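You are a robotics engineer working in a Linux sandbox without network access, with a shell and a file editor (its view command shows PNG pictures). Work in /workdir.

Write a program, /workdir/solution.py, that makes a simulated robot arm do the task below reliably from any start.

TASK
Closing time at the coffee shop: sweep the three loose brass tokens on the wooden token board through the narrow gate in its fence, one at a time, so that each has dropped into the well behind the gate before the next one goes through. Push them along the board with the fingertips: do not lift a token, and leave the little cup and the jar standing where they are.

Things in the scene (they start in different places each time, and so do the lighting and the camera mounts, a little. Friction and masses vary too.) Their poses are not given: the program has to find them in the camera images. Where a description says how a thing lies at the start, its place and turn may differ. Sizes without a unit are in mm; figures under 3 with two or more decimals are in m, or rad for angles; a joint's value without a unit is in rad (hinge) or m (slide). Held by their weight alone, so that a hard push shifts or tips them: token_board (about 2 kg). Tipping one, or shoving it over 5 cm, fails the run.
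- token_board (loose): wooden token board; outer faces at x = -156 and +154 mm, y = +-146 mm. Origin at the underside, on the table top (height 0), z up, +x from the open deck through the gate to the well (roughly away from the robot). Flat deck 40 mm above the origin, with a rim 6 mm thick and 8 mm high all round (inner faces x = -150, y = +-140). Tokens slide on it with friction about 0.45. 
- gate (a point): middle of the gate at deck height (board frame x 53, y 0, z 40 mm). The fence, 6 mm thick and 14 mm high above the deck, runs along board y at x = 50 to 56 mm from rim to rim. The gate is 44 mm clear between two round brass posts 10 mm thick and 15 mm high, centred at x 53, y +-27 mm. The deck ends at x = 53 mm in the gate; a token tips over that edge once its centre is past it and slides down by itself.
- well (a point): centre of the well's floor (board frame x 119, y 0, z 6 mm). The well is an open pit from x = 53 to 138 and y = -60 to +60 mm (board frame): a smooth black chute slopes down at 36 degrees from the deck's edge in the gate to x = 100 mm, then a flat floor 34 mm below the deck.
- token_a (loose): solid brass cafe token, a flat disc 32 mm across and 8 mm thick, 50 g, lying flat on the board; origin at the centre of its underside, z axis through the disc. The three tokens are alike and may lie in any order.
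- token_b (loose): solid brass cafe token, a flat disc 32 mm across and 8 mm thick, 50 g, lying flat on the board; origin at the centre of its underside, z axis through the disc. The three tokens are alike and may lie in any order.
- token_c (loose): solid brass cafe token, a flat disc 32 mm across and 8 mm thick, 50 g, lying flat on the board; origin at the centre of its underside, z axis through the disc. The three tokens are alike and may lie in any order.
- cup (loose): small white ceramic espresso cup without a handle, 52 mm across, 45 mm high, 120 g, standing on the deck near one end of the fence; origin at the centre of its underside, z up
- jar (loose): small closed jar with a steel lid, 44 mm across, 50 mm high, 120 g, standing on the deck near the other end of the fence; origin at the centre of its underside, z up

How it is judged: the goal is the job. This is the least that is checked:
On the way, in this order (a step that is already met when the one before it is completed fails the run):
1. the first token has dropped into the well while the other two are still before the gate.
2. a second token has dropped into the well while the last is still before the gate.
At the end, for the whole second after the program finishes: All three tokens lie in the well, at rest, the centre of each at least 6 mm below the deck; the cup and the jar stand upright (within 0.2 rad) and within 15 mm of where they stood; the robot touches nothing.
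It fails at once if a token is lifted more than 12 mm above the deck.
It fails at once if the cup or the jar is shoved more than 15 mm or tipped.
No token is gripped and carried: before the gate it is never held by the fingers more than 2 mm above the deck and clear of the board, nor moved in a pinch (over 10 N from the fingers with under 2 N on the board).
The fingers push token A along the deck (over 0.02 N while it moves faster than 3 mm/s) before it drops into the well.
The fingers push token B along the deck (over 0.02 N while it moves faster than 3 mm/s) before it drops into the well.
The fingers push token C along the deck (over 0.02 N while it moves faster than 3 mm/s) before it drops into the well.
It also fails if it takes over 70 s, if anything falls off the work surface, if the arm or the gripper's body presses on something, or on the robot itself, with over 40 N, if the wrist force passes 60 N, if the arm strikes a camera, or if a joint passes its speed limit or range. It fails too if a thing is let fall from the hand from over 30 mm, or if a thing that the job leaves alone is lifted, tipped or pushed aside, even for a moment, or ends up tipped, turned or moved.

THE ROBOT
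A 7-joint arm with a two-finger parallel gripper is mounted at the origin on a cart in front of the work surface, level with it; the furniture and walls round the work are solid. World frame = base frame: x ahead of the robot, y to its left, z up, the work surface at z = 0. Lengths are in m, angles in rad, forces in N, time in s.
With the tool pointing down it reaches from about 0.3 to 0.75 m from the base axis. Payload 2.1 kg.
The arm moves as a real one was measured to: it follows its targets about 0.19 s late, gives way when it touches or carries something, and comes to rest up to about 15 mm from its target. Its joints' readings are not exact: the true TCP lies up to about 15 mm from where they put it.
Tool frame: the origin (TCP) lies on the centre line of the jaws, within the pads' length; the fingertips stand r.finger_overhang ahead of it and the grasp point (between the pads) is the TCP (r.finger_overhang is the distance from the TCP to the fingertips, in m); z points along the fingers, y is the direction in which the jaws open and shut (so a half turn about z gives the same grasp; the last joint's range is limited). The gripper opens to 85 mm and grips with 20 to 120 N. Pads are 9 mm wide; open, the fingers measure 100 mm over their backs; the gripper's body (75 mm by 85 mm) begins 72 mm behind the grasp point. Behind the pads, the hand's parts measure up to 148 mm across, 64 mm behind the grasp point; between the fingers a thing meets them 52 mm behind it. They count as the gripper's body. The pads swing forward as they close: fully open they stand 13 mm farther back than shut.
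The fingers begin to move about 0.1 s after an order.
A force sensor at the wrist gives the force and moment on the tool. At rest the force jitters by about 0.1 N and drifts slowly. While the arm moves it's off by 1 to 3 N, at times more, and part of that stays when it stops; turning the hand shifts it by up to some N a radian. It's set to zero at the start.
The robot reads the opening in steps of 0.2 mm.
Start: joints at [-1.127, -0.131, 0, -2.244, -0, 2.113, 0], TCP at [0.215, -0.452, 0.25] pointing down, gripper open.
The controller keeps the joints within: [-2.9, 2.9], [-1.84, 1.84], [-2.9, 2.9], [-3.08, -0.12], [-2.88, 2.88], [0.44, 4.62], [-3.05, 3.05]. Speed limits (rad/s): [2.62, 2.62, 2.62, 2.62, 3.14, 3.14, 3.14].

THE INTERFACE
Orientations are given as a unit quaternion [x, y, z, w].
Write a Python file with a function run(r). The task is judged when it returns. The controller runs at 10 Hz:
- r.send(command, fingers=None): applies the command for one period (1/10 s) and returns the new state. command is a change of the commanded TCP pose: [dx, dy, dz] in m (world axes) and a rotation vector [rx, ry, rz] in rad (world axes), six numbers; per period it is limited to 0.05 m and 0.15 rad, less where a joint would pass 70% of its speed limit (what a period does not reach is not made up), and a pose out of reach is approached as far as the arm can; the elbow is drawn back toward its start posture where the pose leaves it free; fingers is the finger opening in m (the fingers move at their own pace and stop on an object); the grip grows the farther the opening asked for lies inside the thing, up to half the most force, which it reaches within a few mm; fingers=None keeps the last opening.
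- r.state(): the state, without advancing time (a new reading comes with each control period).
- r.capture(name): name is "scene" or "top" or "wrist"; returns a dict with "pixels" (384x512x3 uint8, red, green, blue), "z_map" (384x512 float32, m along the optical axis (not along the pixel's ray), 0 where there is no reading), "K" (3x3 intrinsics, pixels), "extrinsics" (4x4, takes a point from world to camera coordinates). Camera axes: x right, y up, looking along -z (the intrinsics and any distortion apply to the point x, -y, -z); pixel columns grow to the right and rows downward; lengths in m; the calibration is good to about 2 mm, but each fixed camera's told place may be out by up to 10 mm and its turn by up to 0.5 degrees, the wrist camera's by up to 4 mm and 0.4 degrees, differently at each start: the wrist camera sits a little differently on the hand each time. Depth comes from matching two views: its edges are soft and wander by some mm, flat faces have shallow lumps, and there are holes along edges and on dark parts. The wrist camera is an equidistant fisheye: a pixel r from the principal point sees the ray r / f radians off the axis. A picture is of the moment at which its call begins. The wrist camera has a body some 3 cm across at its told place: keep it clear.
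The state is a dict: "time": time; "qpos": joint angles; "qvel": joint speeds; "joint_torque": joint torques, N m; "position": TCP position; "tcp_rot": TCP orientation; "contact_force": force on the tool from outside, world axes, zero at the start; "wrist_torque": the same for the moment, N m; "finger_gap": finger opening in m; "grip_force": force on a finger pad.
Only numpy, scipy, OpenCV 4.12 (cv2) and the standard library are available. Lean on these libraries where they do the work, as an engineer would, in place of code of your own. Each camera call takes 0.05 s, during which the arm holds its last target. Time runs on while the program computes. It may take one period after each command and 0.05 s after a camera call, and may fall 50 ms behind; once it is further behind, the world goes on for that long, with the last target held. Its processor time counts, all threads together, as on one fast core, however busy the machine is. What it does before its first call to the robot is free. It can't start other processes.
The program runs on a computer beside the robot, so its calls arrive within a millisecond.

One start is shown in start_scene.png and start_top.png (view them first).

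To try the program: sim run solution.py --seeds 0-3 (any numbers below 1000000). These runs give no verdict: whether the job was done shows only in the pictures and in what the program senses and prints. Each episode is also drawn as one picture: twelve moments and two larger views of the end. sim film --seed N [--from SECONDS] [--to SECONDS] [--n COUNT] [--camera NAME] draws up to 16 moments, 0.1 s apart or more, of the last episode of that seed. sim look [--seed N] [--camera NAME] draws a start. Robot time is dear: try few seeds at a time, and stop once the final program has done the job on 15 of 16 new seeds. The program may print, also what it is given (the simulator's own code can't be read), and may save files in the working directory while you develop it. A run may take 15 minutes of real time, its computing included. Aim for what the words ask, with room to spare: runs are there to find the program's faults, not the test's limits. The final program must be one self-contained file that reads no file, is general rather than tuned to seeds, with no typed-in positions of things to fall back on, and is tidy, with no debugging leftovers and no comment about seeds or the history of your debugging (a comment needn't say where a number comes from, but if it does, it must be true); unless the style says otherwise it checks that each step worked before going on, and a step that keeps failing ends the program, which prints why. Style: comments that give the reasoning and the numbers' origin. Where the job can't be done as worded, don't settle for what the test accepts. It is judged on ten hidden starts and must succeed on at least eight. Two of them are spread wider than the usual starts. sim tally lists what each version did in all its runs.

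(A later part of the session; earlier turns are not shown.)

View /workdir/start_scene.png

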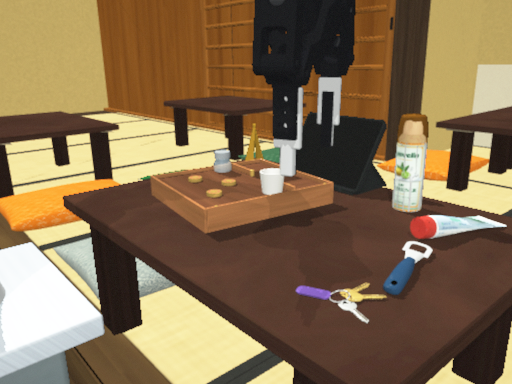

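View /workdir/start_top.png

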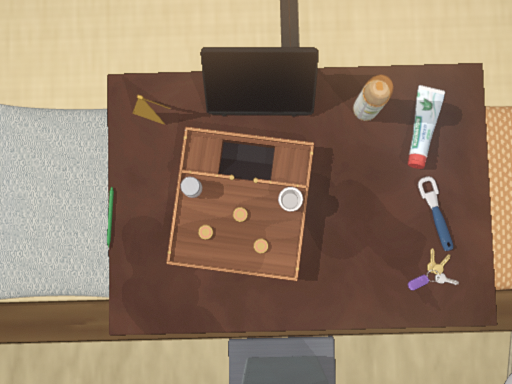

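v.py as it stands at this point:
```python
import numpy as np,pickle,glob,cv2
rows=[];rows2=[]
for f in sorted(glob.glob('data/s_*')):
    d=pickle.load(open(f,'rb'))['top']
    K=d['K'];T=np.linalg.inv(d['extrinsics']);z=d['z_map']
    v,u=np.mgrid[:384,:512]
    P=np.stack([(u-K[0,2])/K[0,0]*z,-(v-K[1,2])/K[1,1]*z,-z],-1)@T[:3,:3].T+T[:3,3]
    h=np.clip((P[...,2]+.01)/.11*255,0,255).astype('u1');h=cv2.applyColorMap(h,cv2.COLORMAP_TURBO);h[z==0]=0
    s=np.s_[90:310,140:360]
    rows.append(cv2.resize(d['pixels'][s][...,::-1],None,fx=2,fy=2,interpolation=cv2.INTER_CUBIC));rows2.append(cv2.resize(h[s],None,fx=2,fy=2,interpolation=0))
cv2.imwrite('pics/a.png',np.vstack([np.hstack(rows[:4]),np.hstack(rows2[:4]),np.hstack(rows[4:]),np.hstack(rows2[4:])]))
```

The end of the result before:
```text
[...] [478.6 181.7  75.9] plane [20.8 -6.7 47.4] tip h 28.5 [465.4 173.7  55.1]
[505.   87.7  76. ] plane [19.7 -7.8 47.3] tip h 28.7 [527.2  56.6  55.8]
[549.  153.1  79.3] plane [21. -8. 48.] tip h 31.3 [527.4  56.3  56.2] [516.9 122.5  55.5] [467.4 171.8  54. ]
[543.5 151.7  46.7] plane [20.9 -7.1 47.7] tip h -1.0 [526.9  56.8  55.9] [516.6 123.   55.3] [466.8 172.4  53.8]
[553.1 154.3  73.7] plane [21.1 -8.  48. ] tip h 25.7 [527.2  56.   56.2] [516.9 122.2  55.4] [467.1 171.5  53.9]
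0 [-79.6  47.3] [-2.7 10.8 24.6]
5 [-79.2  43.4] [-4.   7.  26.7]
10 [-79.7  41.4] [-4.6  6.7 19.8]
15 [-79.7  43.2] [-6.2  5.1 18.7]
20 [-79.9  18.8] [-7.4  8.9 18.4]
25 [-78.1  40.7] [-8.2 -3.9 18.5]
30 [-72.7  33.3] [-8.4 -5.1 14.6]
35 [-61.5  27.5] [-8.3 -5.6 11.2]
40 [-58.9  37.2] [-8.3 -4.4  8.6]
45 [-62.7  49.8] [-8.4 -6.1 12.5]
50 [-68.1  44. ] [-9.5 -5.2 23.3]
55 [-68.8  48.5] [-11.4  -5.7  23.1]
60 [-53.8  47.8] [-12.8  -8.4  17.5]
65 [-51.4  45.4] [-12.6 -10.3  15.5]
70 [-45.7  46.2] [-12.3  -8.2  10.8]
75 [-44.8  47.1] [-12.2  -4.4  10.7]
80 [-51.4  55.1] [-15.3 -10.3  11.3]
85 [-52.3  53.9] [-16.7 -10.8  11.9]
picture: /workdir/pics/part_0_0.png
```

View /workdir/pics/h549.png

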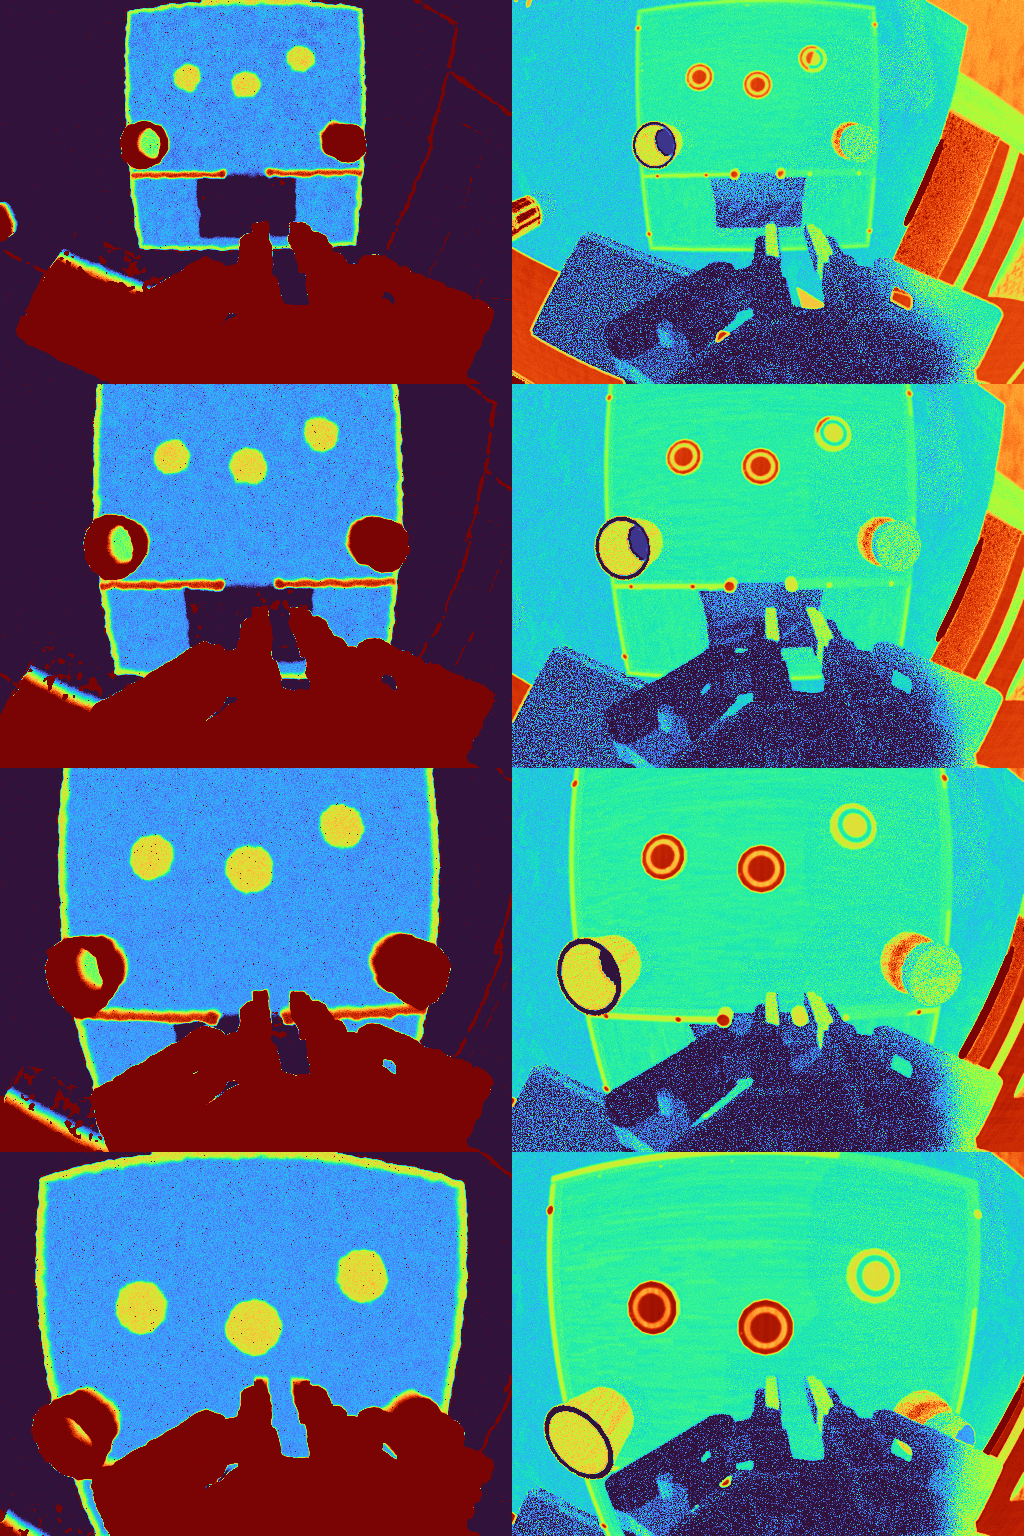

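```bash
cd /workdir; cat > v5.py <<'E'
exec(open('v4.py').read().split("for f in")[0])
log,pics=pickle.load(open('data/p_510.pkl','rb'))
p=pics[1];P=cloud(p);s=p['state'];R=Rot.from_quat(s['tcp_rot']);tip=s['position']+R.apply([0,0,.019])
z=p['z_map'];ok=(z>0)&(z<.2)
T=R.inv().apply(P[ok]-tip)*1e3;col=p['pixels'][ok]
im=np.full((700,1500,3),255,'u1')
for k in range(-100,101,10):
    cv2.line(im,(500+5*k,0),(500+5*k,700),(220,220,220) if k%50 else (0,0,255));cv2.line(im,(0,650-5*abs(k)),(1500,650-5*abs(k)),(220,220,220) if k%50 else (0,0,255))
for t,c in zip(T,col):
    if t[0]<5 and c.max()<70 or (c.min()>130 and t[0]<5):
        cv2.circle(im,(int(500+5*t[1]),int(650+5*t[2])),1,(0,0,0) if c.max()<70 else (200,100,0),-1)
        cv2.circle(im,(int(1350+5*t[0]),int(650+5*t[2])),1,(0,0,0) if c.max()<70 else (200,100,0),-1)
cv2.imwrite('pics/a.png',im)
E
python3 v5.py; sim film --seed 0 --from 15 --to 23.2 --n 2 --camera scene
```

View /workdir/pics/a.png

```text
picture: /workdir/pics/part_1_0.png
```

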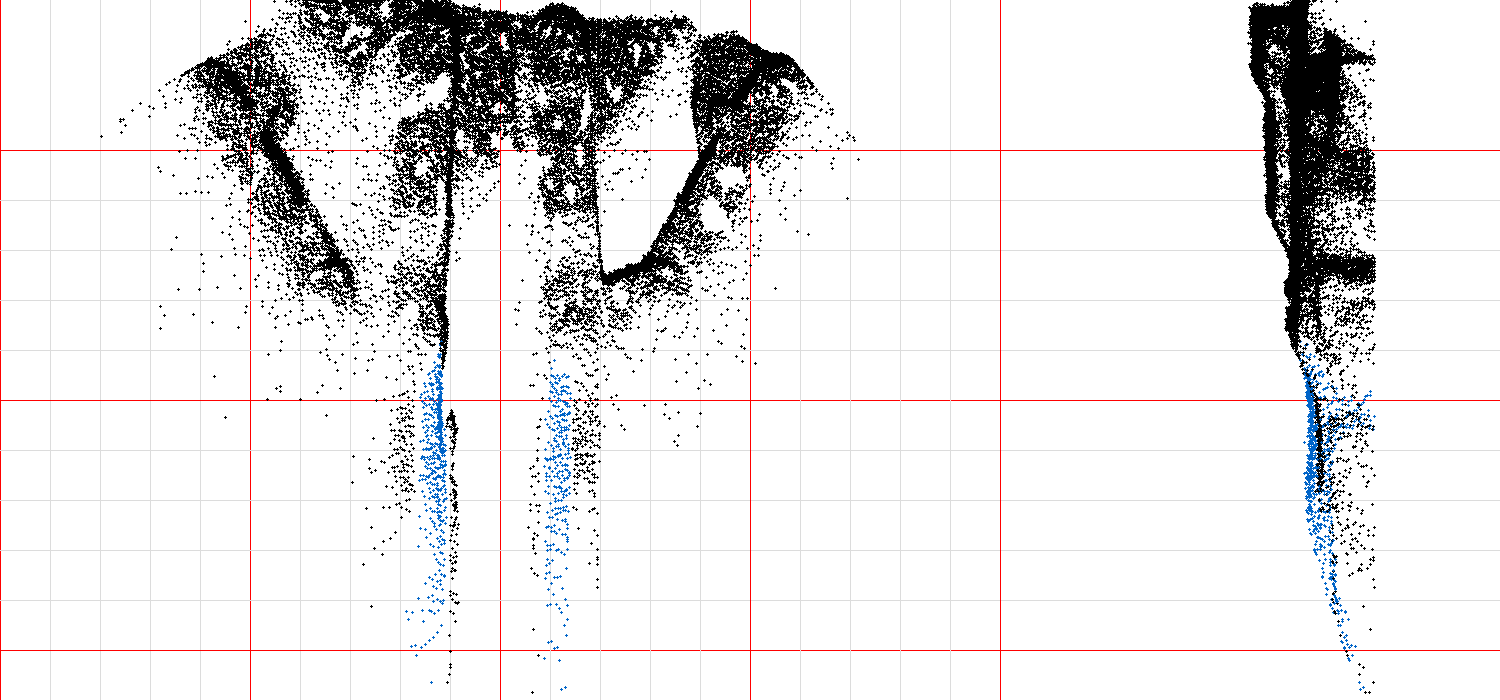

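```bash
cd /workdir; cat > ident.py <<'E'
import numpy as np,pickle
from scipy.spatial.transform import Rotation as Rot
from scipy.optimize import least_squares
np.set_printoptions(precision=3,suppress=True,linewidth=170)
DH=[(0,.333,0),(0,0,-np.pi/2),(0,.316,np.pi/2),(.0825,0,np.pi/2),(-.0825,.384,-np.pi/2),(0,0,np.pi/2),(.088,0,np.pi/2)]
def fk(q):
    T=np.eye(4);ax=[]
    for (a,d,al),t in zip(DH,q):
        ca,sa,c,s=np.cos(al),np.sin(al),np.cos(t),np.sin(t)
        T=T@np.array([[c,-s,0,a],[s*ca,c*ca,-sa,-d*sa],[s*sa,c*sa,ca,d*ca],[0,0,0,1]]);ax.append((T[:3,2],T[:3,3]))
    return T,ax
def jac(ax,p): return np.array([np.r_[np.cross(z,p-o),z] for z,o in ax]).T
D=[]
for f in ['510','549']:
  log,pics=pickle.load(open(f'data/p_{f}.pkl','rb'))
  for k,(cp,q,s) in enumerate(log):
    if s['time']<6.5 or s['contact_force'][2]>1.5 or k+1>=len(log):continue
    T,ax=fk(s['qpos']);J=jac(ax,s['position'])
    acc=abs(log[k+1][2]['qvel']-log[k-1][2]['qvel']).max()
    if acc>.02:continue
    e=np.r_[cp-s['position'],(Rot.from_quat(q)*Rot.from_quat(s['tcp_rot']).inv()).as_rotvec()]
    D.append((np.linalg.pinv(J)@e,s['qvel'],jac(ax,T[:3,3]+T[:3,2]*.107),f))
Kq=np.array([40,30,50,25,35,25,10.])
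def tq(x,d):
    e,v,J,f=d
    K=J.T@np.diag([x[0]]*3+[x[1]]*3)@J+np.diag(Kq)
    return K@(e-x[2]*v),K
for x in ([400,15,.22],[750,15,.22],[0,0,.22]):
    print(x)
    for f in ['510','549']:
      t=np.array([tq(x,d)[0] for d in D if d[3]==f]);v=np.array([d[1] for d in D if d[3]==f])
      for sg in (1,-1):
        print(f,sg,[('%.2f~%.2f'%(t[m,j].mean(),t[m,j].std()) if m.sum()>3 else '-') for j in range(7) for m in [sg*v[:,j]>.008]])
E
python3 ident.py
```

```text
[400, 15, 0.22]
510 1 ['-0.20~0.27', '0.08~0.12', '0.31~0.20', '0.92~0.12', '1.04~0.01', '0.82~0.04', '0.20~0.14']
510 -1 ['-0.44~0.09', '-2.03~0.13', '-0.01~0.30', '-0.27~0.07', '-', '-0.62~0.04', '-0.02~0.02']
549 1 ['-0.21~0.22', '0.05~0.10', '-', '1.01~0.10', '0.54~0.11', '0.76~0.03', '0.07~0.09']
549 -1 ['-0.36~0.05', '-2.23~0.15', '0.65~0.36', '-0.24~0.03', '-', '-0.68~0.03', '-0.15~0.13']
[750, 15, 0.22]
510 1 ['-0.06~0.41', '-0.03~0.15', '0.73~0.33', '1.47~0.13', '1.04~0.01', '0.86~0.06', '0.20~0.14']
510 -1 ['-0.66~0.12', '-2.92~0.27', '-0.03~0.49', '-0.26~0.13', '-', '-0.42~0.05', '-0.02~0.02']
549 1 ['-0.15~0.35', '-0.12~0.13', '-', '1.68~0.09', '0.54~0.11', '0.82~0.07', '0.07~0.09']
549 -1 ['-0.39~0.08', '-3.38~0.10', '0.73~0.45', '-0.09~0.04', '-', '-0.49~0.03', '-0.15~0.13']
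[0, 0, 0.22]
510 1 ['-0.17~0.09', '0.30~0.02', '-0.04~0.03', '0.36~0.17', '0.73~0.01', '0.48~0.08', '0.01~0.06']
510 -1 ['-0.10~0.07', '-0.76~0.11', '0.15~0.16', '-0.63~0.04', '-', '-0.70~0.01', '-0.11~0.02']
549 1 ['-0.28~0.22', '0.31~0.02', '-', '0.38~0.25', '0.48~0.11', '0.43~0.10', '-0.05~0.06']
549 -1 ['-0.24~0.01', '-0.73~0.15', '0.46~0.21', '-0.70~0.03', '-', '-0.72~0.01', '-0.13~0.04']
```

```bash
cd /workdir; cat > solution.py <<'E'
"""Sweep three tokens through the gate of the token board, one at a time.

The jaws are held 20 mm apart and used as a fork: a disc pushed by two edges
centres itself between them, so it follows the hand without being gripped.

The top camera only finds the board. Everything finer comes from the wrist
camera, which is calibrated against the fingertips by one touch on the deck.
The joint readings are off by an amount that changes with the arm's pose, so
moves are written in the board's frame and that frame is measured again close
to wherever accuracy is needed.

Units: m, rad, N, s. "Board coordinates" are the task's board x and y, with
height counted from the deck.
"""
from collections import deque
from itertools import product

import cv2
import numpy as np
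from scipy.optimize import least_squares
from scipy.spatial.transform import Rotation

# Sizes from the task description.
TOKEN_COUNT, TOKEN_R, TOKEN_H = 3, 0.016, 0.008
DECK_Z = 0.040
BOARD_X, BOARD_Y = (-0.156, 0.154), 0.146       # outer faces
DECK_BACK, DECK_SIDE, FENCE_FACE = -0.150, 0.140, 0.050
GATE_X, POST_Y, POST_R = 0.053, 0.027, 0.005
WELL_END, WELL_Y = 0.138, 0.060
ORNAMENT_R = 0.026                              # the cup; the jar is slimmer
PAD_HALF = 0.0045
PERIOD, TIME_LIMIT = 0.1, 70.0

# The fork. At this gap the pad edges meet the token 39 degrees either side of
# the push, and the tips (35 mm overall) are still narrower than the gate.
GAP = 0.020
NEST = PAD_HALF + np.sqrt(TOKEN_R**2 - (GAP / 2)**2)    # tips to token centre
# Half sizes (along, across the push) of the fingers up to the jar's height,
# measured in the wrist camera's depth picture.
FORK_HALF = np.array([0.007, 0.024])

# Fingertip heights above the deck.
PUSH_H = 0.003      # off the deck, but below the middle of a token
LOW_H = 0.018       # clears tokens, rim and posts
SAFE_H = 0.065      # clears the 50 mm jar
SURVEY = np.array([0.055, 0.0, 0.180])  # the wrist camera sees deck and well

LINE_UP_X = 0.024   # the token is square to the gate here, 13 mm short of it
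RELEASE_X = GATE_X + 0.007              # 7 mm past the point where it tips
PUSH_SPEED, TURN_SPEED = 0.035, 0.6
# A token needs 0.2 N and the sensor errs by up to 3 N in motion; the 2 kg
# board would start to slide at roughly 10 N.
JAM_FORCE = 6.0
CYCLE_TIME = 13.0   # what one more token needs before the time limit


class Failure(Exception):
    """A step did not work; the message says why."""


def rot2(angle):
    c, s = np.cos(angle), np.sin(angle)
    return np.array([[c, -s], [s, c]])


def unit(angle):
    return np.stack([np.cos(angle), np.sin(angle)], axis=-1)


class Board:
    """The board's pose in the frame of the arm's own readings."""

    def __init__(self, xy, yaw, deck_z):
        self.xy, self.yaw, self.deck_z = np.asarray(xy), yaw, deck_z

    def local(self, world_xy):
        return (world_xy - self.xy) @ rot2(self.yaw)

    def world(self, local_xy):
        return local_xy @ rot2(self.yaw).T + self.xy

    def pose(self, xy, height, heading=0.0):
        """Fingertip pose (x, y, z, yaw) for the arm, from board coordinates."""
        return np.r_[self.world(np.asarray(xy)), self.deck_z + height, self.yaw + heading]


# ---------------------------------------------------------------- the arm

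class Arm:
    """Leads the fingertips, pointing down, along poses (x, y, z, yaw).

    Joint friction leaves this soft arm some 5 mm off its target, too much for
    an 8 mm token. So the target is shifted by the stretch that friction takes
    up, and a slow integrator removes the rest.
    """

    # Franka modified DH rows (a, d, alpha); they reproduce the reported TCP.
    DH = [(0, 0.333, 0), (0, 0, -np.pi / 2), (0, 0.316, np.pi / 2), (0.0825, 0, np.pi / 2),
          (-0.0825, 0.384, -np.pi / 2), (0, 0, np.pi / 2), (0.088, 0, np.pi / 2)]
    FLANGE = 0.107
    # Usual gains of a Franka joint + Cartesian impedance controller; with them
    # this arm's logged tracking errors come out as steady friction torques.
    JOINT_K = np.diag([40.0, 30, 50, 25, 35, 25, 10])
    FLANGE_K = np.diag([400.0, 400, 400, 15, 15, 15])
    # Those torques (N m), taken a little low: too much would cause hunting.
    FRICTION = np.array([0.12, 0.95, 0.12, 0.52, 0.45, 0.62, 0.09])
    REVERSAL = 0.002    # joint travel over which the friction term builds up
    # Share of each recent target, newest first, in the present position, from
    # the arm's logged response at the end of a move.
    LAG = np.array([0.0, 0.22, 0.43, 0.25, 0.10])
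    TRIM_GAIN = 0.2     # per period; well inside stability for a 0.3 s loop delay
    TRIM_LIMIT = 0.02

    def __init__(self, robot):
        self.robot = robot
        self.state = robot.state()
        self.sent_position = self.state["position"].copy()
        self.sent_rotation = self.rotation
        forward = self.rotation.apply([1, 0, 0])
        self.goal = np.r_[self.tip, np.arctan2(forward[1], forward[0])]
        self.recent = deque([self.goal[:3]] * len(self.LAG), maxlen=len(self.LAG))
        self.trim = np.zeros(3)
        self.sliding = np.zeros(7)      # each joint's direction of travel, -1..1

    @property
    def rotation(self):
        return Rotation.from_quat(self.state["tcp_rot"])

    @property
    def tip(self):
        return self.state["position"] + self.rotation.apply([0, 0, self.robot.finger_overhang])

    @property
    def force(self):
        return np.array(self.state["contact_force"])

    def _jacobians(self):
        """Jacobians of the fingertips and of the flange."""
        frame, axes, origins = np.eye(4), [], []
        for (a, d, alpha), q in zip(self.DH, self.state["qpos"]):
            link = np.eye(4)
            link[:3, :3] = Rotation.from_euler("XZ", [alpha, q]).as_matrix()
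            link[:3, 3] = a, -d * np.sin(alpha), d * np.cos(alpha)
            frame = frame @ link
            axes.append(frame[:3, 2])
            origins.append(frame[:3, 3])
        flange = origins[-1] + self.FLANGE * axes[-1]
        return [np.hstack([np.cross(axes, point - np.array(origins)), axes]).T
                for point in (self.tip, flange)]

    def step(self, goal):
        """Head for `goal` during one control period."""
        error = self.LAG @ np.array(self.recent) - self.tip
        trim = np.clip(self.trim + self.TRIM_GAIN * error, -self.TRIM_LIMIT, self.TRIM_LIMIT)
        change = goal - self.goal
        twist = np.r_[change[:3] + trim - self.trim, 0, 0, change[3]]
        tip_jac, flange_jac = self._jacobians()
        self.sliding = np.clip(self.sliding + np.linalg.pinv(tip_jac) @ twist / self.REVERSAL, -1, 1)
        stiffness = self.JOINT_K + flange_jac.T @ self.FLANGE_K @ flange_jac
        stretch = tip_jac @ np.linalg.solve(stiffness, self.FRICTION * self.sliding)

        rotation = Rotation.from_rotvec(stretch[3:]) * Rotation.from_euler("xz", [np.pi, goal[3]])
        position = goal[:3] + trim + stretch[:3] - rotation.apply([0, 0, self.robot.finger_overhang])
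        command = np.r_[position - self.sent_position, (rotation * self.sent_rotation.inv()).as_rotvec()]
        self.state = self.robot.send(command, fingers=GAP)
        self.sent_position, self.sent_rotation = position, rotation
        self.goal, self.trim = goal, trim
        self.recent.appendleft(goal[:3])

    def follow(self, poses, speed, turn_speed=TURN_SPEED, ramp=0.3, guard=None):
        """Run through `poses`; with a `guard`, give up if the force changes by that much."""
        poses = np.vstack([self.goal, poses])
        legs = np.diff(poses, axis=0)
        leg_times = np.maximum(np.linalg.norm(legs[:, :3], axis=1) / speed, np.abs(legs[:, 3]) / turn_speed)
        times = np.r_[0, np.cumsum(leg_times + 1e-6)]
        # Constant pace, eased in and out over `ramp` seconds.
        ease = round(ramp / PERIOD)
        pace = np.convolve(np.ones(int(times[-1] / PERIOD) + 1), np.ones(ease))
        unloaded = self.force
        for t in np.cumsum(pace) / pace.sum() * times[-1]:
            self.step(np.array([np.interp(t, times, column) for column in poses.T]))
            if guard and np.linalg.norm(self.force - unloaded) > guard:
                raise Failure("the fingers met something that does not give way")

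    def travel(self, pose):
        """A brisk move through free air."""
        self.follow([pose], speed=0.3, turn_speed=1.0, ramp=0.6)

    def settle(self, tolerance=0.0015):
        """Wait out the arm's lag, then up to a second more for it to arrive."""
        for period in range(12):
            self.step(self.goal)
            if period >= 2 and np.linalg.norm(self.tip - self.goal[:3]) < tolerance:
                return
        if np.linalg.norm(self.tip - self.goal[:3]) > tolerance + 0.004:
            raise Failure("the arm does not reach its target")

    def touch_down(self, depth):
        """Sink at 10 mm/s, by `depth` at most, until the tips meet something."""
        readings = [self.force[2]]
        for _ in range(round(depth / 0.001)):
            self.step(self.goal - [0, 0, 0.001, 0])
            if self.force[2] - np.median(readings) > 2.0:   # noise at this pace is 0.5 N
                return
            readings.append(self.force[2])
        raise Failure("the fingertips did not find the deck")

    def rise(self, z):
        """Go straight up from where the tips really are, which also unloads a contact."""
        self.follow([np.r_[self.tip[:2], max(z, self.tip[2]), self.goal[3]]], speed=0.15)


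# ------------------------------------------------------------- perception

def pixel_rays(K, columns, rows, fisheye):
    """Camera-frame rays through pixels, scaled to unit depth."""
    x, y = (columns - K[0, 2]) / K[0, 0], (rows - K[1, 2]) / K[1, 1]
    if fisheye:
        angle = np.hypot(x, y) + 1e-9
        x, y = x * np.tan(angle) / angle, y * np.tan(angle) / angle
    return np.stack([x, -y, -np.ones_like(x)], axis=-1)


def point_cloud(picture, fisheye):
    """World point of every pixel; NaN where there is no depth."""
    depth = np.where(picture["z_map"] > 0, picture["z_map"], np.nan)
    rows, columns = np.indices(depth.shape, dtype=np.float32)
    camera = np.linalg.inv(picture["extrinsics"])
    rays = pixel_rays(picture["K"], columns, rows, fisheye)
    return (rays * depth[..., None]) @ camera[:3, :3].T + camera[:3, 3]


def locate_board(picture):
    """Rough board pose: match its plan (slab, well, bare table round it) to the top view."""
    cell, corner, shape = 0.005, np.array([0.05, -0.6]), (190, 240)     # covers the arm's reach
    points = point_cloud(picture, fisheye=False).reshape(-1, 3)
    points = points[np.abs(points[:, 2] - DECK_Z) < 0.1]
    table_z = np.median(points[np.abs(points[:, 2]) < DECK_Z / 2, 2])
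    is_deck = np.abs(points[:, 2] - table_z - DECK_Z) < DECK_Z / 2
    edges = [corner[i] + cell * (np.arange(shape[i] + 1) - 0.5) for i in (0, 1)]
    deck_votes = np.histogram2d(*points[is_deck, :2].T, bins=edges)[0]
    other_votes = np.histogram2d(*points[~is_deck, :2].T, bins=edges)[0]
    plan = np.sign(deck_votes - other_votes).astype(np.float32)

    half = 46           # cells: reaches past the board's corners at any turn
    offsets = (np.moveaxis(np.indices((2 * half + 1,) * 2), 0, -1) - half) * cell
    matches = []
    for yaw in np.radians(np.arange(-90, 91, 3)):       # the gate faces away from the robot
        x, y = np.moveaxis(offsets @ rot2(yaw), -1, 0)
        outside = np.maximum(np.maximum(BOARD_X[0] - x, x - BOARD_X[1]), np.abs(y) - BOARD_Y)
        well = (x > GATE_X) & (x < WELL_END) & (np.abs(y) < WELL_Y)
        model = np.select([well, outside < 0, outside < 0.025], [-1, 1, -1], 0).astype(np.float32)
        _, score, _, (column, row) = cv2.minMaxLoc(cv2.matchTemplate(plan, model, cv2.TM_CCORR))
        matches.append((score / np.abs(model).sum(), yaw, row, column))
    score, yaw, row, column = max(matches)
    if score < 0.6:
        raise Failure("no token board in the top view")
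    return Board(corner + cell * (np.array([row, column]) + half), yaw, DECK_Z)


def wall_offsets(xy):
    """Signed distance of board-frame points from the nearest centre line of rim or fence."""
    x, y = xy.T
    offsets = np.array([x - (DECK_BACK - 0.003), np.abs(y) - (DECK_SIDE + 0.003),
                        np.where(np.abs(y) > POST_Y, x - GATE_X, 1.0)])
    return offsets[np.abs(offsets).argmin(axis=0), np.arange(len(xy))]


class View:
    """One wrist picture, with the board refitted to it and the points in board coordinates."""

    def __init__(self, picture, tip, guess):
        self.picture = picture
        points = point_cloud(picture, fisheye=True)
        self._fit_deck(points, tip, guess)
        self.height = points @ self.normal - self.level
        self.board = Board(*self._fit_walls(points, guess), tip[2] - (tip @ self.normal - self.level))
        self.xy = self.board.local(points[..., :2])

    def _fit_deck(self, points, tip, guess):
        """Fit the deck's plane (normal . p = level), shedding whatever stands on it."""
        points = points[::4, ::4].reshape(-1, 3)
        x, y = guess.local(points[:, :2]).T
        points = points[(x > DECK_BACK) & (x < FENCE_FACE) & (np.abs(y) < DECK_SIDE)
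                        & (np.abs(points[:, 2] - guess.deck_z) < 0.03)]
        if len(points) < 300:
            raise Failure("the wrist camera does not see the deck")
        basis = np.c_[points[:, :2] - tip[:2], np.ones(len(points))]
        plane = np.array([0, 0, np.median(points[:, 2])])
        for band in (0.006, 0.004, 0.002, 0.0015):
            near = np.abs(basis @ plane - points[:, 2]) < band
            plane = np.linalg.lstsq(basis[near], points[near, 2], rcond=None)[0]
        self.normal = np.r_[-plane[:2], 1.0]
        self.level = self.normal @ np.r_[tip[:2], plane[2]]

    def _fit_walls(self, points, guess):
        """Slide and turn the board until its rim and fence lie under the raised points."""
        # Soft depth edges give the hand, cup and jar a skirt of false heights.
        skirt = cv2.dilate((self.height > 0.022).astype(np.uint8), np.ones((11, 11)))
        walls = points[(self.height > 0.005) & (skirt == 0)][:, :2]
        walls = walls[guess.local(walls)[:, 0] < WELL_END - 0.02]      # the far rim is not modelled
        start = np.r_[guess.xy, guess.yaw]
        fit = start

        def offsets(pose, xy):
            return wall_offsets((xy - pose[:2]) @ rot2(pose[2]))

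        # The first band allows for the top camera's error; the last is a wall's
        # own width. A faint pull to the guess holds any direction not in view.
        for band in (0.035, 0.012, 0.006):
            near = walls[np.abs(offsets(fit, walls)) < band]
            if len(near) < 200:
                raise Failure("the wrist camera does not see the board's rim")
            near = near[::len(near) // 1000 + 1]
            fit = least_squares(lambda pose: np.r_[offsets(pose, near), (pose - start) * [1, 1, 0.1]],
                                fit, loss="cauchy", f_scale=band / 2, x_scale=[1, 1, 10], max_nfev=10).x
        return fit[:2], fit[2]

    def on_deck(self, margin):
        x, y = self.xy[..., 0], self.xy[..., 1]
        return (x > DECK_BACK + margin) & (x < FENCE_FACE - margin) & (np.abs(y) < DECK_SIDE - margin)

    def ornaments(self):
        """Centres of the cup and the jar: the two things that stand over 30 mm high."""
        tall = self.on_deck(-0.01) & (self.height > 0.030) & (self.height < 0.060)
        centres = []
        for side in (1, -1):        # one stands near each end of the fence
            xy = self.xy[tall & (side * self.xy[..., 1] > POST_Y)]
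            if len(xy) < 50:
                raise Failure("cannot see both the cup and the jar")
            centres.append(np.percentile(xy, [2, 98], axis=0).mean(axis=0))
        return np.array(centres)

    def tokens(self, ornaments):
        """Centres of the tokens on the deck, found as 32 mm discs 8 mm high."""
        raised = self.on_deck(0.003) & (np.abs(self.height - TOKEN_H) < 0.004)
        raised |= (np.abs(self.xy[..., 0] - GATE_X) < 0.02) & (np.abs(self.xy[..., 1]) < 0.018) \
            & (np.abs(self.height - TOKEN_H) < 0.004)                  # one left in the gate
        xy = self.xy[raised]
        for centre in ornaments:    # the cup's floor is at a token's height too
            xy = xy[np.linalg.norm(xy - centre, axis=1) > ORNAMENT_R + 0.003]
        cell = 0.002                # a little more than a pixel at survey height
        edges = np.arange(-0.16, 0.16, cell)
        plan = (np.histogram2d(*xy.T, bins=[edges, edges])[0] > 0).astype(np.float32)
        disc = cv2.getStructuringElement(cv2.MORPH_ELLIPSE, (15, 15)).astype(np.float32)
        cover = cv2.filter2D(plan, -1, disc / disc.sum())
        centres = []
        while cover.max() > 0.6:    # leaves room for holes in the depth
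            row, column = np.unravel_index(cover.argmax(), cover.shape)
            centre = edges[[row, column]] + cell / 2
            for _ in range(3):
                centre = xy[np.linalg.norm(xy - centre, axis=1) < TOKEN_R + 0.002].mean(axis=0)
            centres.append(centre)
            cv2.circle(cover, (int(column), int(row)), round(1.6 * TOKEN_R / cell), 0, -1)
        return centres

    def token_at(self, xy):
        """Whether the spot `xy` stands at a token's height."""
        heights = self.height[np.linalg.norm(self.xy - xy, axis=-1) < 0.007]
        return len(heights) > 20 and abs(np.median(heights) - TOKEN_H) < 0.004

    def fingertip_edge(self, expected):
        """Where the middle of the tips' near edges is seen, given that they rest on the deck."""
        K, camera = self.picture["K"], np.linalg.inv(self.picture["extrinsics"])
        local = (expected - camera[:3, 3]) @ camera[:3, :3] * [1, -1, -1]
        (column, row), = cv2.fisheye.projectPoints(local[None, None], np.zeros(3), np.zeros(3),
                                                   K.astype(float), np.zeros(4))[0][0]
        # The window holds both tips wherever the camera's 4 mm error puts them.
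        left, top = int(column) - 42, int(row) - 16
        hsv = cv2.cvtColor(self.picture["pixels"][top:top + 48, left:left + 88], cv2.COLOR_RGB2HSV)
        grey = (hsv[..., 1] < 90) & (hsv[..., 2] > 80)      # wood and brass are saturated, the hand black
        _, labels, stats, _ = cv2.connectedComponentsWithStats(grey.astype(np.uint8))
        fingers = [i for i in 1 + np.argsort(-stats[1:, cv2.CC_STAT_AREA])[:2]
                   if stats[i, cv2.CC_STAT_AREA] > 60]
        if len(fingers) < 2:
            raise Failure("cannot make out both fingertips")
        ends = []
        for finger in fingers:
            first_row = stats[finger, cv2.CC_STAT_TOP]
            columns = np.nonzero(labels[first_row:first_row + 3] == finger)[1]
            ends.append([left + columns.mean(), top + first_row - 0.5])
        ray = camera[:3, :3] @ pixel_rays(K, *np.mean(ends, axis=0), fisheye=True)
        return camera[:3, 3] + ray * (self.level - self.normal @ camera[:3, 3]) / (self.normal @ ray)


# --------------------------------------------------------------- planning

def fork_clearance(tips, headings, discs):
    """Least room between the fork, at a row of poses, and the walls or `discs` (x, y, radius)."""
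    along, across = unit(headings), unit(headings + np.pi / 2)
    reach = np.abs(along) * FORK_HALF[0] + np.abs(across) * FORK_HALF[1]
    low, high = (tips - reach).min(axis=0), (tips + reach).max(axis=0)
    walls = min(low[0] - DECK_BACK, FENCE_FACE - high[0], DECK_SIDE + low[1], DECK_SIDE - high[1])
    offsets = discs[:, None, :2] - tips
    beyond = np.abs(np.stack([(offsets * along).sum(-1), (offsets * across).sum(-1)], -1)) - FORK_HALF
    return min(walls, (np.linalg.norm(np.maximum(beyond, 0), axis=-1) - discs[:, 2:]).min())


def token_clearance(path, discs):
    """Least room between a token moving along `path` and the walls or `discs`."""
    walls = min(path[:, 0].min() - DECK_BACK, FENCE_FACE - path[:, 0].max(), DECK_SIDE - np.abs(path[:, 1]).max())
    return min(walls, (np.linalg.norm(discs[:, None, :2] - path, axis=-1) - discs[:, 2:]).min()) - TOKEN_R


def as_discs(tokens, ornaments):
    return np.array([[*xy, TOKEN_R] for xy in tokens] + [[*xy, ORNAMENT_R] for xy in ornaments])


def plan_push(tokens, ornaments):
    """Choose a token and a curve to the line-up point; returns tip positions and headings.

    Cubic Bezier curves that end square to the gate are tried for every token.
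    The first pose stands off behind the token, where the fingers come down.
    """
    t = np.linspace(0, 1, 25)[:, None]
    bezier = np.hstack([(1 - t)**3, 3 * t * (1 - t)**2, 3 * t**2 * (1 - t), t**3])
    best_score, best = -np.inf, None
    for index, token in enumerate(tokens):
        discs = as_discs(tokens[:index] + tokens[index + 1:], ornaments)
        end = np.array([max(LINE_UP_X, token[0] + 0.004), 0.0])
        span = np.linalg.norm(end - token)
        # Headings stop at 100 degrees so that the last joint stays in range.
        for heading, lead, tail, standoff in product(np.radians(np.arange(-100, 101, 10)),
                                                     (0.25, 0.5), (0.2, 0.4), (0.009, 0.005)):
            controls = np.array([token, token + lead * span * unit(heading), end - [tail * span, 0], end])
            path = bezier @ controls
            tangents = np.gradient(path, axis=0, edge_order=2)
            headings = np.unwrap(np.arctan2(tangents[:, 1], tangents[:, 0]))
            headings = np.r_[headings[0], headings]
            tips = np.vstack([token - standoff * unit(headings[0]), path]) - NEST * unit(headings)
            room = min(fork_clearance(tips, headings, discs), token_clearance(path, discs))
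            # Room counts first, up to 15 mm (three times the position error);
            # then the full stand-off, little turning and a short way.
            score = (min(room, 0.015) + 0.6 * standoff - 0.002 * np.abs(np.diff(headings)).sum()
                     - 0.03 * np.linalg.norm(np.diff(path, axis=0), axis=1).sum())
            if room > 0 and np.abs(headings).max() < 1.8 and score > best_score:
                best_score, best = score, (tips, headings)
    if best is None:
        raise Failure("no token has a free way to the gate")
    return best


def free_spot(tokens, ornaments):
    """A patch of bare deck for the calibrating touch, as near the gate as may be."""
    discs = as_discs(tokens, ornaments)
    spots = np.array(list(product(np.arange(-0.13, 0.03, 0.005), np.arange(-0.10, 0.101, 0.005))))
    for spot in sorted(spots, key=lambda xy: np.linalg.norm(xy - [GATE_X, 0])):
        if fork_clearance(spot[None], np.zeros(1), discs) > 0.015:     # the camera is not yet calibrated
            return spot
    raise Failure("no bare patch of deck to touch")


# ---------------------------------------------------------------- the job

class Sweeper:
    def __init__(self, robot):
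        self.robot = robot
        self.arm = Arm(robot)
        self.board = locate_board(robot.capture("top"))
        self.camera_shift = np.zeros(3)     # correction to the wrist camera's place, tool frame

    def look(self):
        """Take a wrist picture and update the board's pose from it."""
        picture = dict(self.robot.capture("wrist"))
        camera = np.linalg.inv(picture["extrinsics"])
        camera[:3, 3] += self.arm.rotation.apply(self.camera_shift)
        picture["extrinsics"] = np.linalg.inv(camera)
        view = View(picture, self.arm.tip, self.board)
        self.board = view.board
        return view

    def survey(self):
        """Look at the whole board from above; returns the view, the tokens, and cup and jar."""
        self.arm.travel(self.board.pose(SURVEY[:2], SURVEY[2]))
        self.arm.settle(tolerance=0.005)
        view = self.look()
        ornaments = view.ornaments()
        return view, view.tokens(ornaments), ornaments

    def lower(self, xy, heading, height):
        """Bring the tips down over a spot, measuring the board again on the way."""
        self.arm.travel(self.board.pose(xy, SAFE_H, heading))
        self.arm.settle(tolerance=0.003)
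        self.look()
        self.arm.follow([self.board.pose(xy, height, heading)], speed=0.08, guard=JAM_FORCE)
        self.arm.settle()
        self.look()

    def calibrate(self, spot):
        """Find the wrist camera's true place on the hand.

        While the tips rest on the deck, the ray to them meets the deck's plane
        exactly where they are. That fixes all three directions at once.
        """
        arm = self.arm
        self.lower(spot, 0.0, 0.012)
        arm.touch_down(depth=0.025)
        edge = arm.tip + arm.rotation.apply([-PAD_HALF, 0, 0])
        shift = arm.rotation.inv().apply(edge - self.look().fingertip_edge(edge))
        if np.linalg.norm(shift) > 0.012:   # 4 mm each way, plus 0.4 degrees and the depth's error
            raise Failure("the fingertips are not where the wrist camera should see them")
        self.camera_shift += shift

    def push(self, tips, headings):
        """Take one token along its planned curve and through the gate."""
        arm = self.arm
        self.lower(tips[0], headings[0], LOW_H)
        arm.follow([self.board.pose(tips[0], PUSH_H, headings[0])], speed=0.03, guard=JAM_FORCE)
        arm.settle()
        arm.follow([self.board.pose(xy, PUSH_H, heading) for xy, heading in zip(tips, headings)],
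                   PUSH_SPEED, guard=JAM_FORCE)
        arm.settle()
        # The gate leaves 6 mm each side, so aim from here, just before it.
        view = self.look()
        if not view.token_at(self.board.local(arm.tip[:2]) + [NEST, 0]):
            raise Failure("the token slipped out of the fork")
        arm.follow([self.board.pose(tips[-1] + [0.006, 0], PUSH_H),
                    self.board.pose([RELEASE_X - NEST, 0], PUSH_H)], PUSH_SPEED, guard=JAM_FORCE)
        arm.settle()

    def attempt(self, action, *arguments):
        """Do something down at the deck, then lift clear; returns whether it went through."""
        try:
            action(*arguments)
            return True
        except Failure as failure:
            print(f"{action.__name__}: {failure}")
            return False
        finally:
            self.arm.rise(self.board.deck_z + SAFE_H)

    def sweep(self):
        _, tokens, ornaments = self.survey()
        if len(tokens) != TOKEN_COUNT:
            raise Failure(f"found {len(tokens)} tokens on the deck instead of {TOKEN_COUNT}")
        if not any(self.attempt(self.calibrate, free_spot(tokens, ornaments)) for _ in range(2)):
            raise Failure("could not calibrate the wrist camera")

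        setbacks = 0
        while tokens:
            if self.arm.state["time"] + CYCLE_TIME > TIME_LIMIT:
                raise Failure(f"out of time with {len(tokens)} token(s) on the deck")
            before = len(tokens)
            self.attempt(self.push, *plan_push(tokens, ornaments))
            view, tokens, ornaments = self.survey()
            if len(tokens) >= before:
                setbacks += 1
                if setbacks > 2:
                    raise Failure("three pushes left their token on the deck")


def run(r):
    try:
        Sweeper(r).sweep()
        print("Done: all three tokens are in the well.")
    except Failure as failure:
        print(f"Stopped: {failure}.")
E
cat > off.py <<'E'
import numpy as np,pickle,glob,cv2,time
from solution import *
np.set_printoptions(precision=1,suppress=True,linewidth=170)
def posts(v):
    im=v.picture['pixels'].astype('f4');hue=(im[...,1]-im[...,2])/np.maximum(im[...,0]-im[...,2],30)
    K=v.picture['K'];E=v.picture['extrinsics'];out=[]
    for s in (1,-1):
        g=np.stack(np.meshgrid(np.arange(-40,41)*.00025+.053,np.arange(-40,41)*.00025+s*.027,indexing='ij'),-1)
        w=v.board.world(g);z=v.level+.015-w@v.normal[:2]
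        c=(np.dstack([w,z])@E[:3,:3].T+E[:3,3])*[1,-1,-1];rr=np.hypot(c[...,0],c[...,1]);uv=(c[...,:2]*(np.arctan2(rr,c[...,2])/rr*K[0,0])[...,None]+K[:2,2]).astype('f4')
        o=cv2.remap(v.picture['pixels'],uv[...,0],uv[...,1],1)[...,::-1].copy();o=cv2.resize(o,None,fx=2,fy=2);cv2.circle(o,(81,81),40,(0,255,0),1);out.append(o)
    return np.vstack(out)
if __name__=='__main__':
  for f in sorted(glob.glob('data/s_*')):
    t=time.process_time();b=locate_board(pickle.load(open(f,'rb'))['top']);print(b.xy*1e3,np.degrees(b.yaw),time.process_time()-t)
  ims=[]
  for f in ['510','549']:
    log,pics=pickle.load(open(f'data/p_{f}.pkl','rb'));b=locate_board(pics[0]);print('top',b.xy*1e3,b.yaw)
    for i,p in enumerate(pics[1:]):
        s=p['state'];R=Rotation.from_quat(s['tcp_rot']);tip=s['position']+R.apply([0,0,.019])
        t=time.process_time();v=View(p,tip,b);b=v.board;t=time.process_time()-t
        if i==0:o=v.ornaments();print('orn',o.ravel()*1e3);tk=v.tokens(o);t0=time.process_time();pl=plan_push(tk,o);print('plan',time.process_time()-t0,pl[0][0]*1e3,np.degrees(pl[1][0]),free_spot(tk,o))
        print(i,'%.3f'%t,b.world(np.array([.053,0]))*1e3,'%.2f %.1f'%(np.degrees(b.yaw),b.deck_z*1e3),*[x*1e3 for x in sorted(v.tokens(o),key=lambda a:a[1])])
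        if i<3:ims.append(posts(v))
        if i==7:
            e=tip+R.apply([-.0045,0,0]);print('shift',R.inv().apply(e-v.fingertip_edge(e))*1e3)
  cv2.imwrite('pics/a.png',np.hstack(ims))
E
OMP_NUM_THREADS=1 OPENBLAS_NUM_THREADS=1 python3 off.py
```

View /workdir/pics/a.png

```text
[550. 155.] 18.0 0.049978316999999994
[510.  10.] -18.0 0.04088903399999999
[585. -30.] 3.0000000000000004 0.03755083800000003
[575. 110.] -14.999999999999998 0.038661347999999984
[520.   0.] -18.0 0.040142063000000006
[515.  35.] -9.0 0.036981896000000014
[540.  35.] -3.0000000000000004 0.039090049000000016
[540.  75.] -12.000000000000002 0.03864211999999989
top [510.  10.] -0.3141592653589793
orn [  12.3  110.5   13.7 -110.2]
plan 0.05696686699999998 [-59.3   0.1] -0.001299834331485371 [0. 0.]
0 0.026 [566.7 -15.5] -18.88 51.8 [-58.3 -80.6] [-33.3   0.1] [-58.7  77.3]
1 0.021 [564.2 -11.8] -18.82 50.8 [-55.3 -80.9] [-31.1   0.6] [-56.   77.5]
2 0.018 [563.7  -7.5] -18.39 49.9 [-55.2 -81.6] [-30.8  -0.8] [-55.  76.]
3 0.019 [567.5  -6.4] -18.46 49.0 [-60.9 -81.1] [-36.    0.5] [-60.5  76.5]
4 0.019 [567.4  -9.5] -18.52 49.3 [-60.9  80.5]
5 0.018 [566.9  -5.9] -18.60 48.9 [-61.1 -83.7] [-30.1  -6.7]
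6 0.019 [568.4  -7.9] -18.57 49.7 [-61.2 -82.1] [-36.4  -1. ] [-61.1  75.9]
7 0.021 [568.6  -6.6] -18.36 49.1 [-61.2 -81.8] [-37.   -1.2] [-61.2  75.2]
shift [-0.9  0.9  2.8]
8 0.020 [568.5  -7.7] -18.65 49.6 [-60.9 -82. ] [-36.7  -1.2] [-61.2  75.6]
top [550. 155.] 0.3141592653589793
orn [  13.5  109.9   12.6 -110.7]
plan 0.05792561899999993 [-75.9   1.2] -0.008862975707321944 [0. 0.]
0 0.021 [617.7 149.2] 18.42 48.8 [-60.7 -65.7] [-49.9   1.2] [-81.2  64.2]
1 0.019 [614.7 151.1] 18.64 48.8 [-59.7 -65.8] [-48.4   0.7] [-78.5  64.2]
2 0.020 [613.  153.7] 19.06 48.4 [-59.4 -65.6] [-47.6   0.8] [-78.3  63.6]
3 0.018 [615.1 155.9] 18.90 47.3 [-63. -65.] [-82.5  63.7]
4 0.016 [614.4 155.2] 18.83 47.4 [-82.2  65.7]
5 0.017 [615.1 157.4] 18.89 47.3 [-62.8 -66.9] [-46.3  -4.6]
6 0.017 [615.7 154.7] 18.75 48.0 [-62.3 -64.9] [-50.9   1.3] [-82.   63.8]
7 0.018 [615.8 155.6] 18.82 47.7 [-63.1 -64.9] [-51.4   1.1] [-82.6  63.8]
shift [-1.2 -2.6  0.9]
8 0.018 [615.7 155.1] 18.76 48.0 [-62.7 -65.4] [-51.1   0.7] [-82.4  63.3]
```

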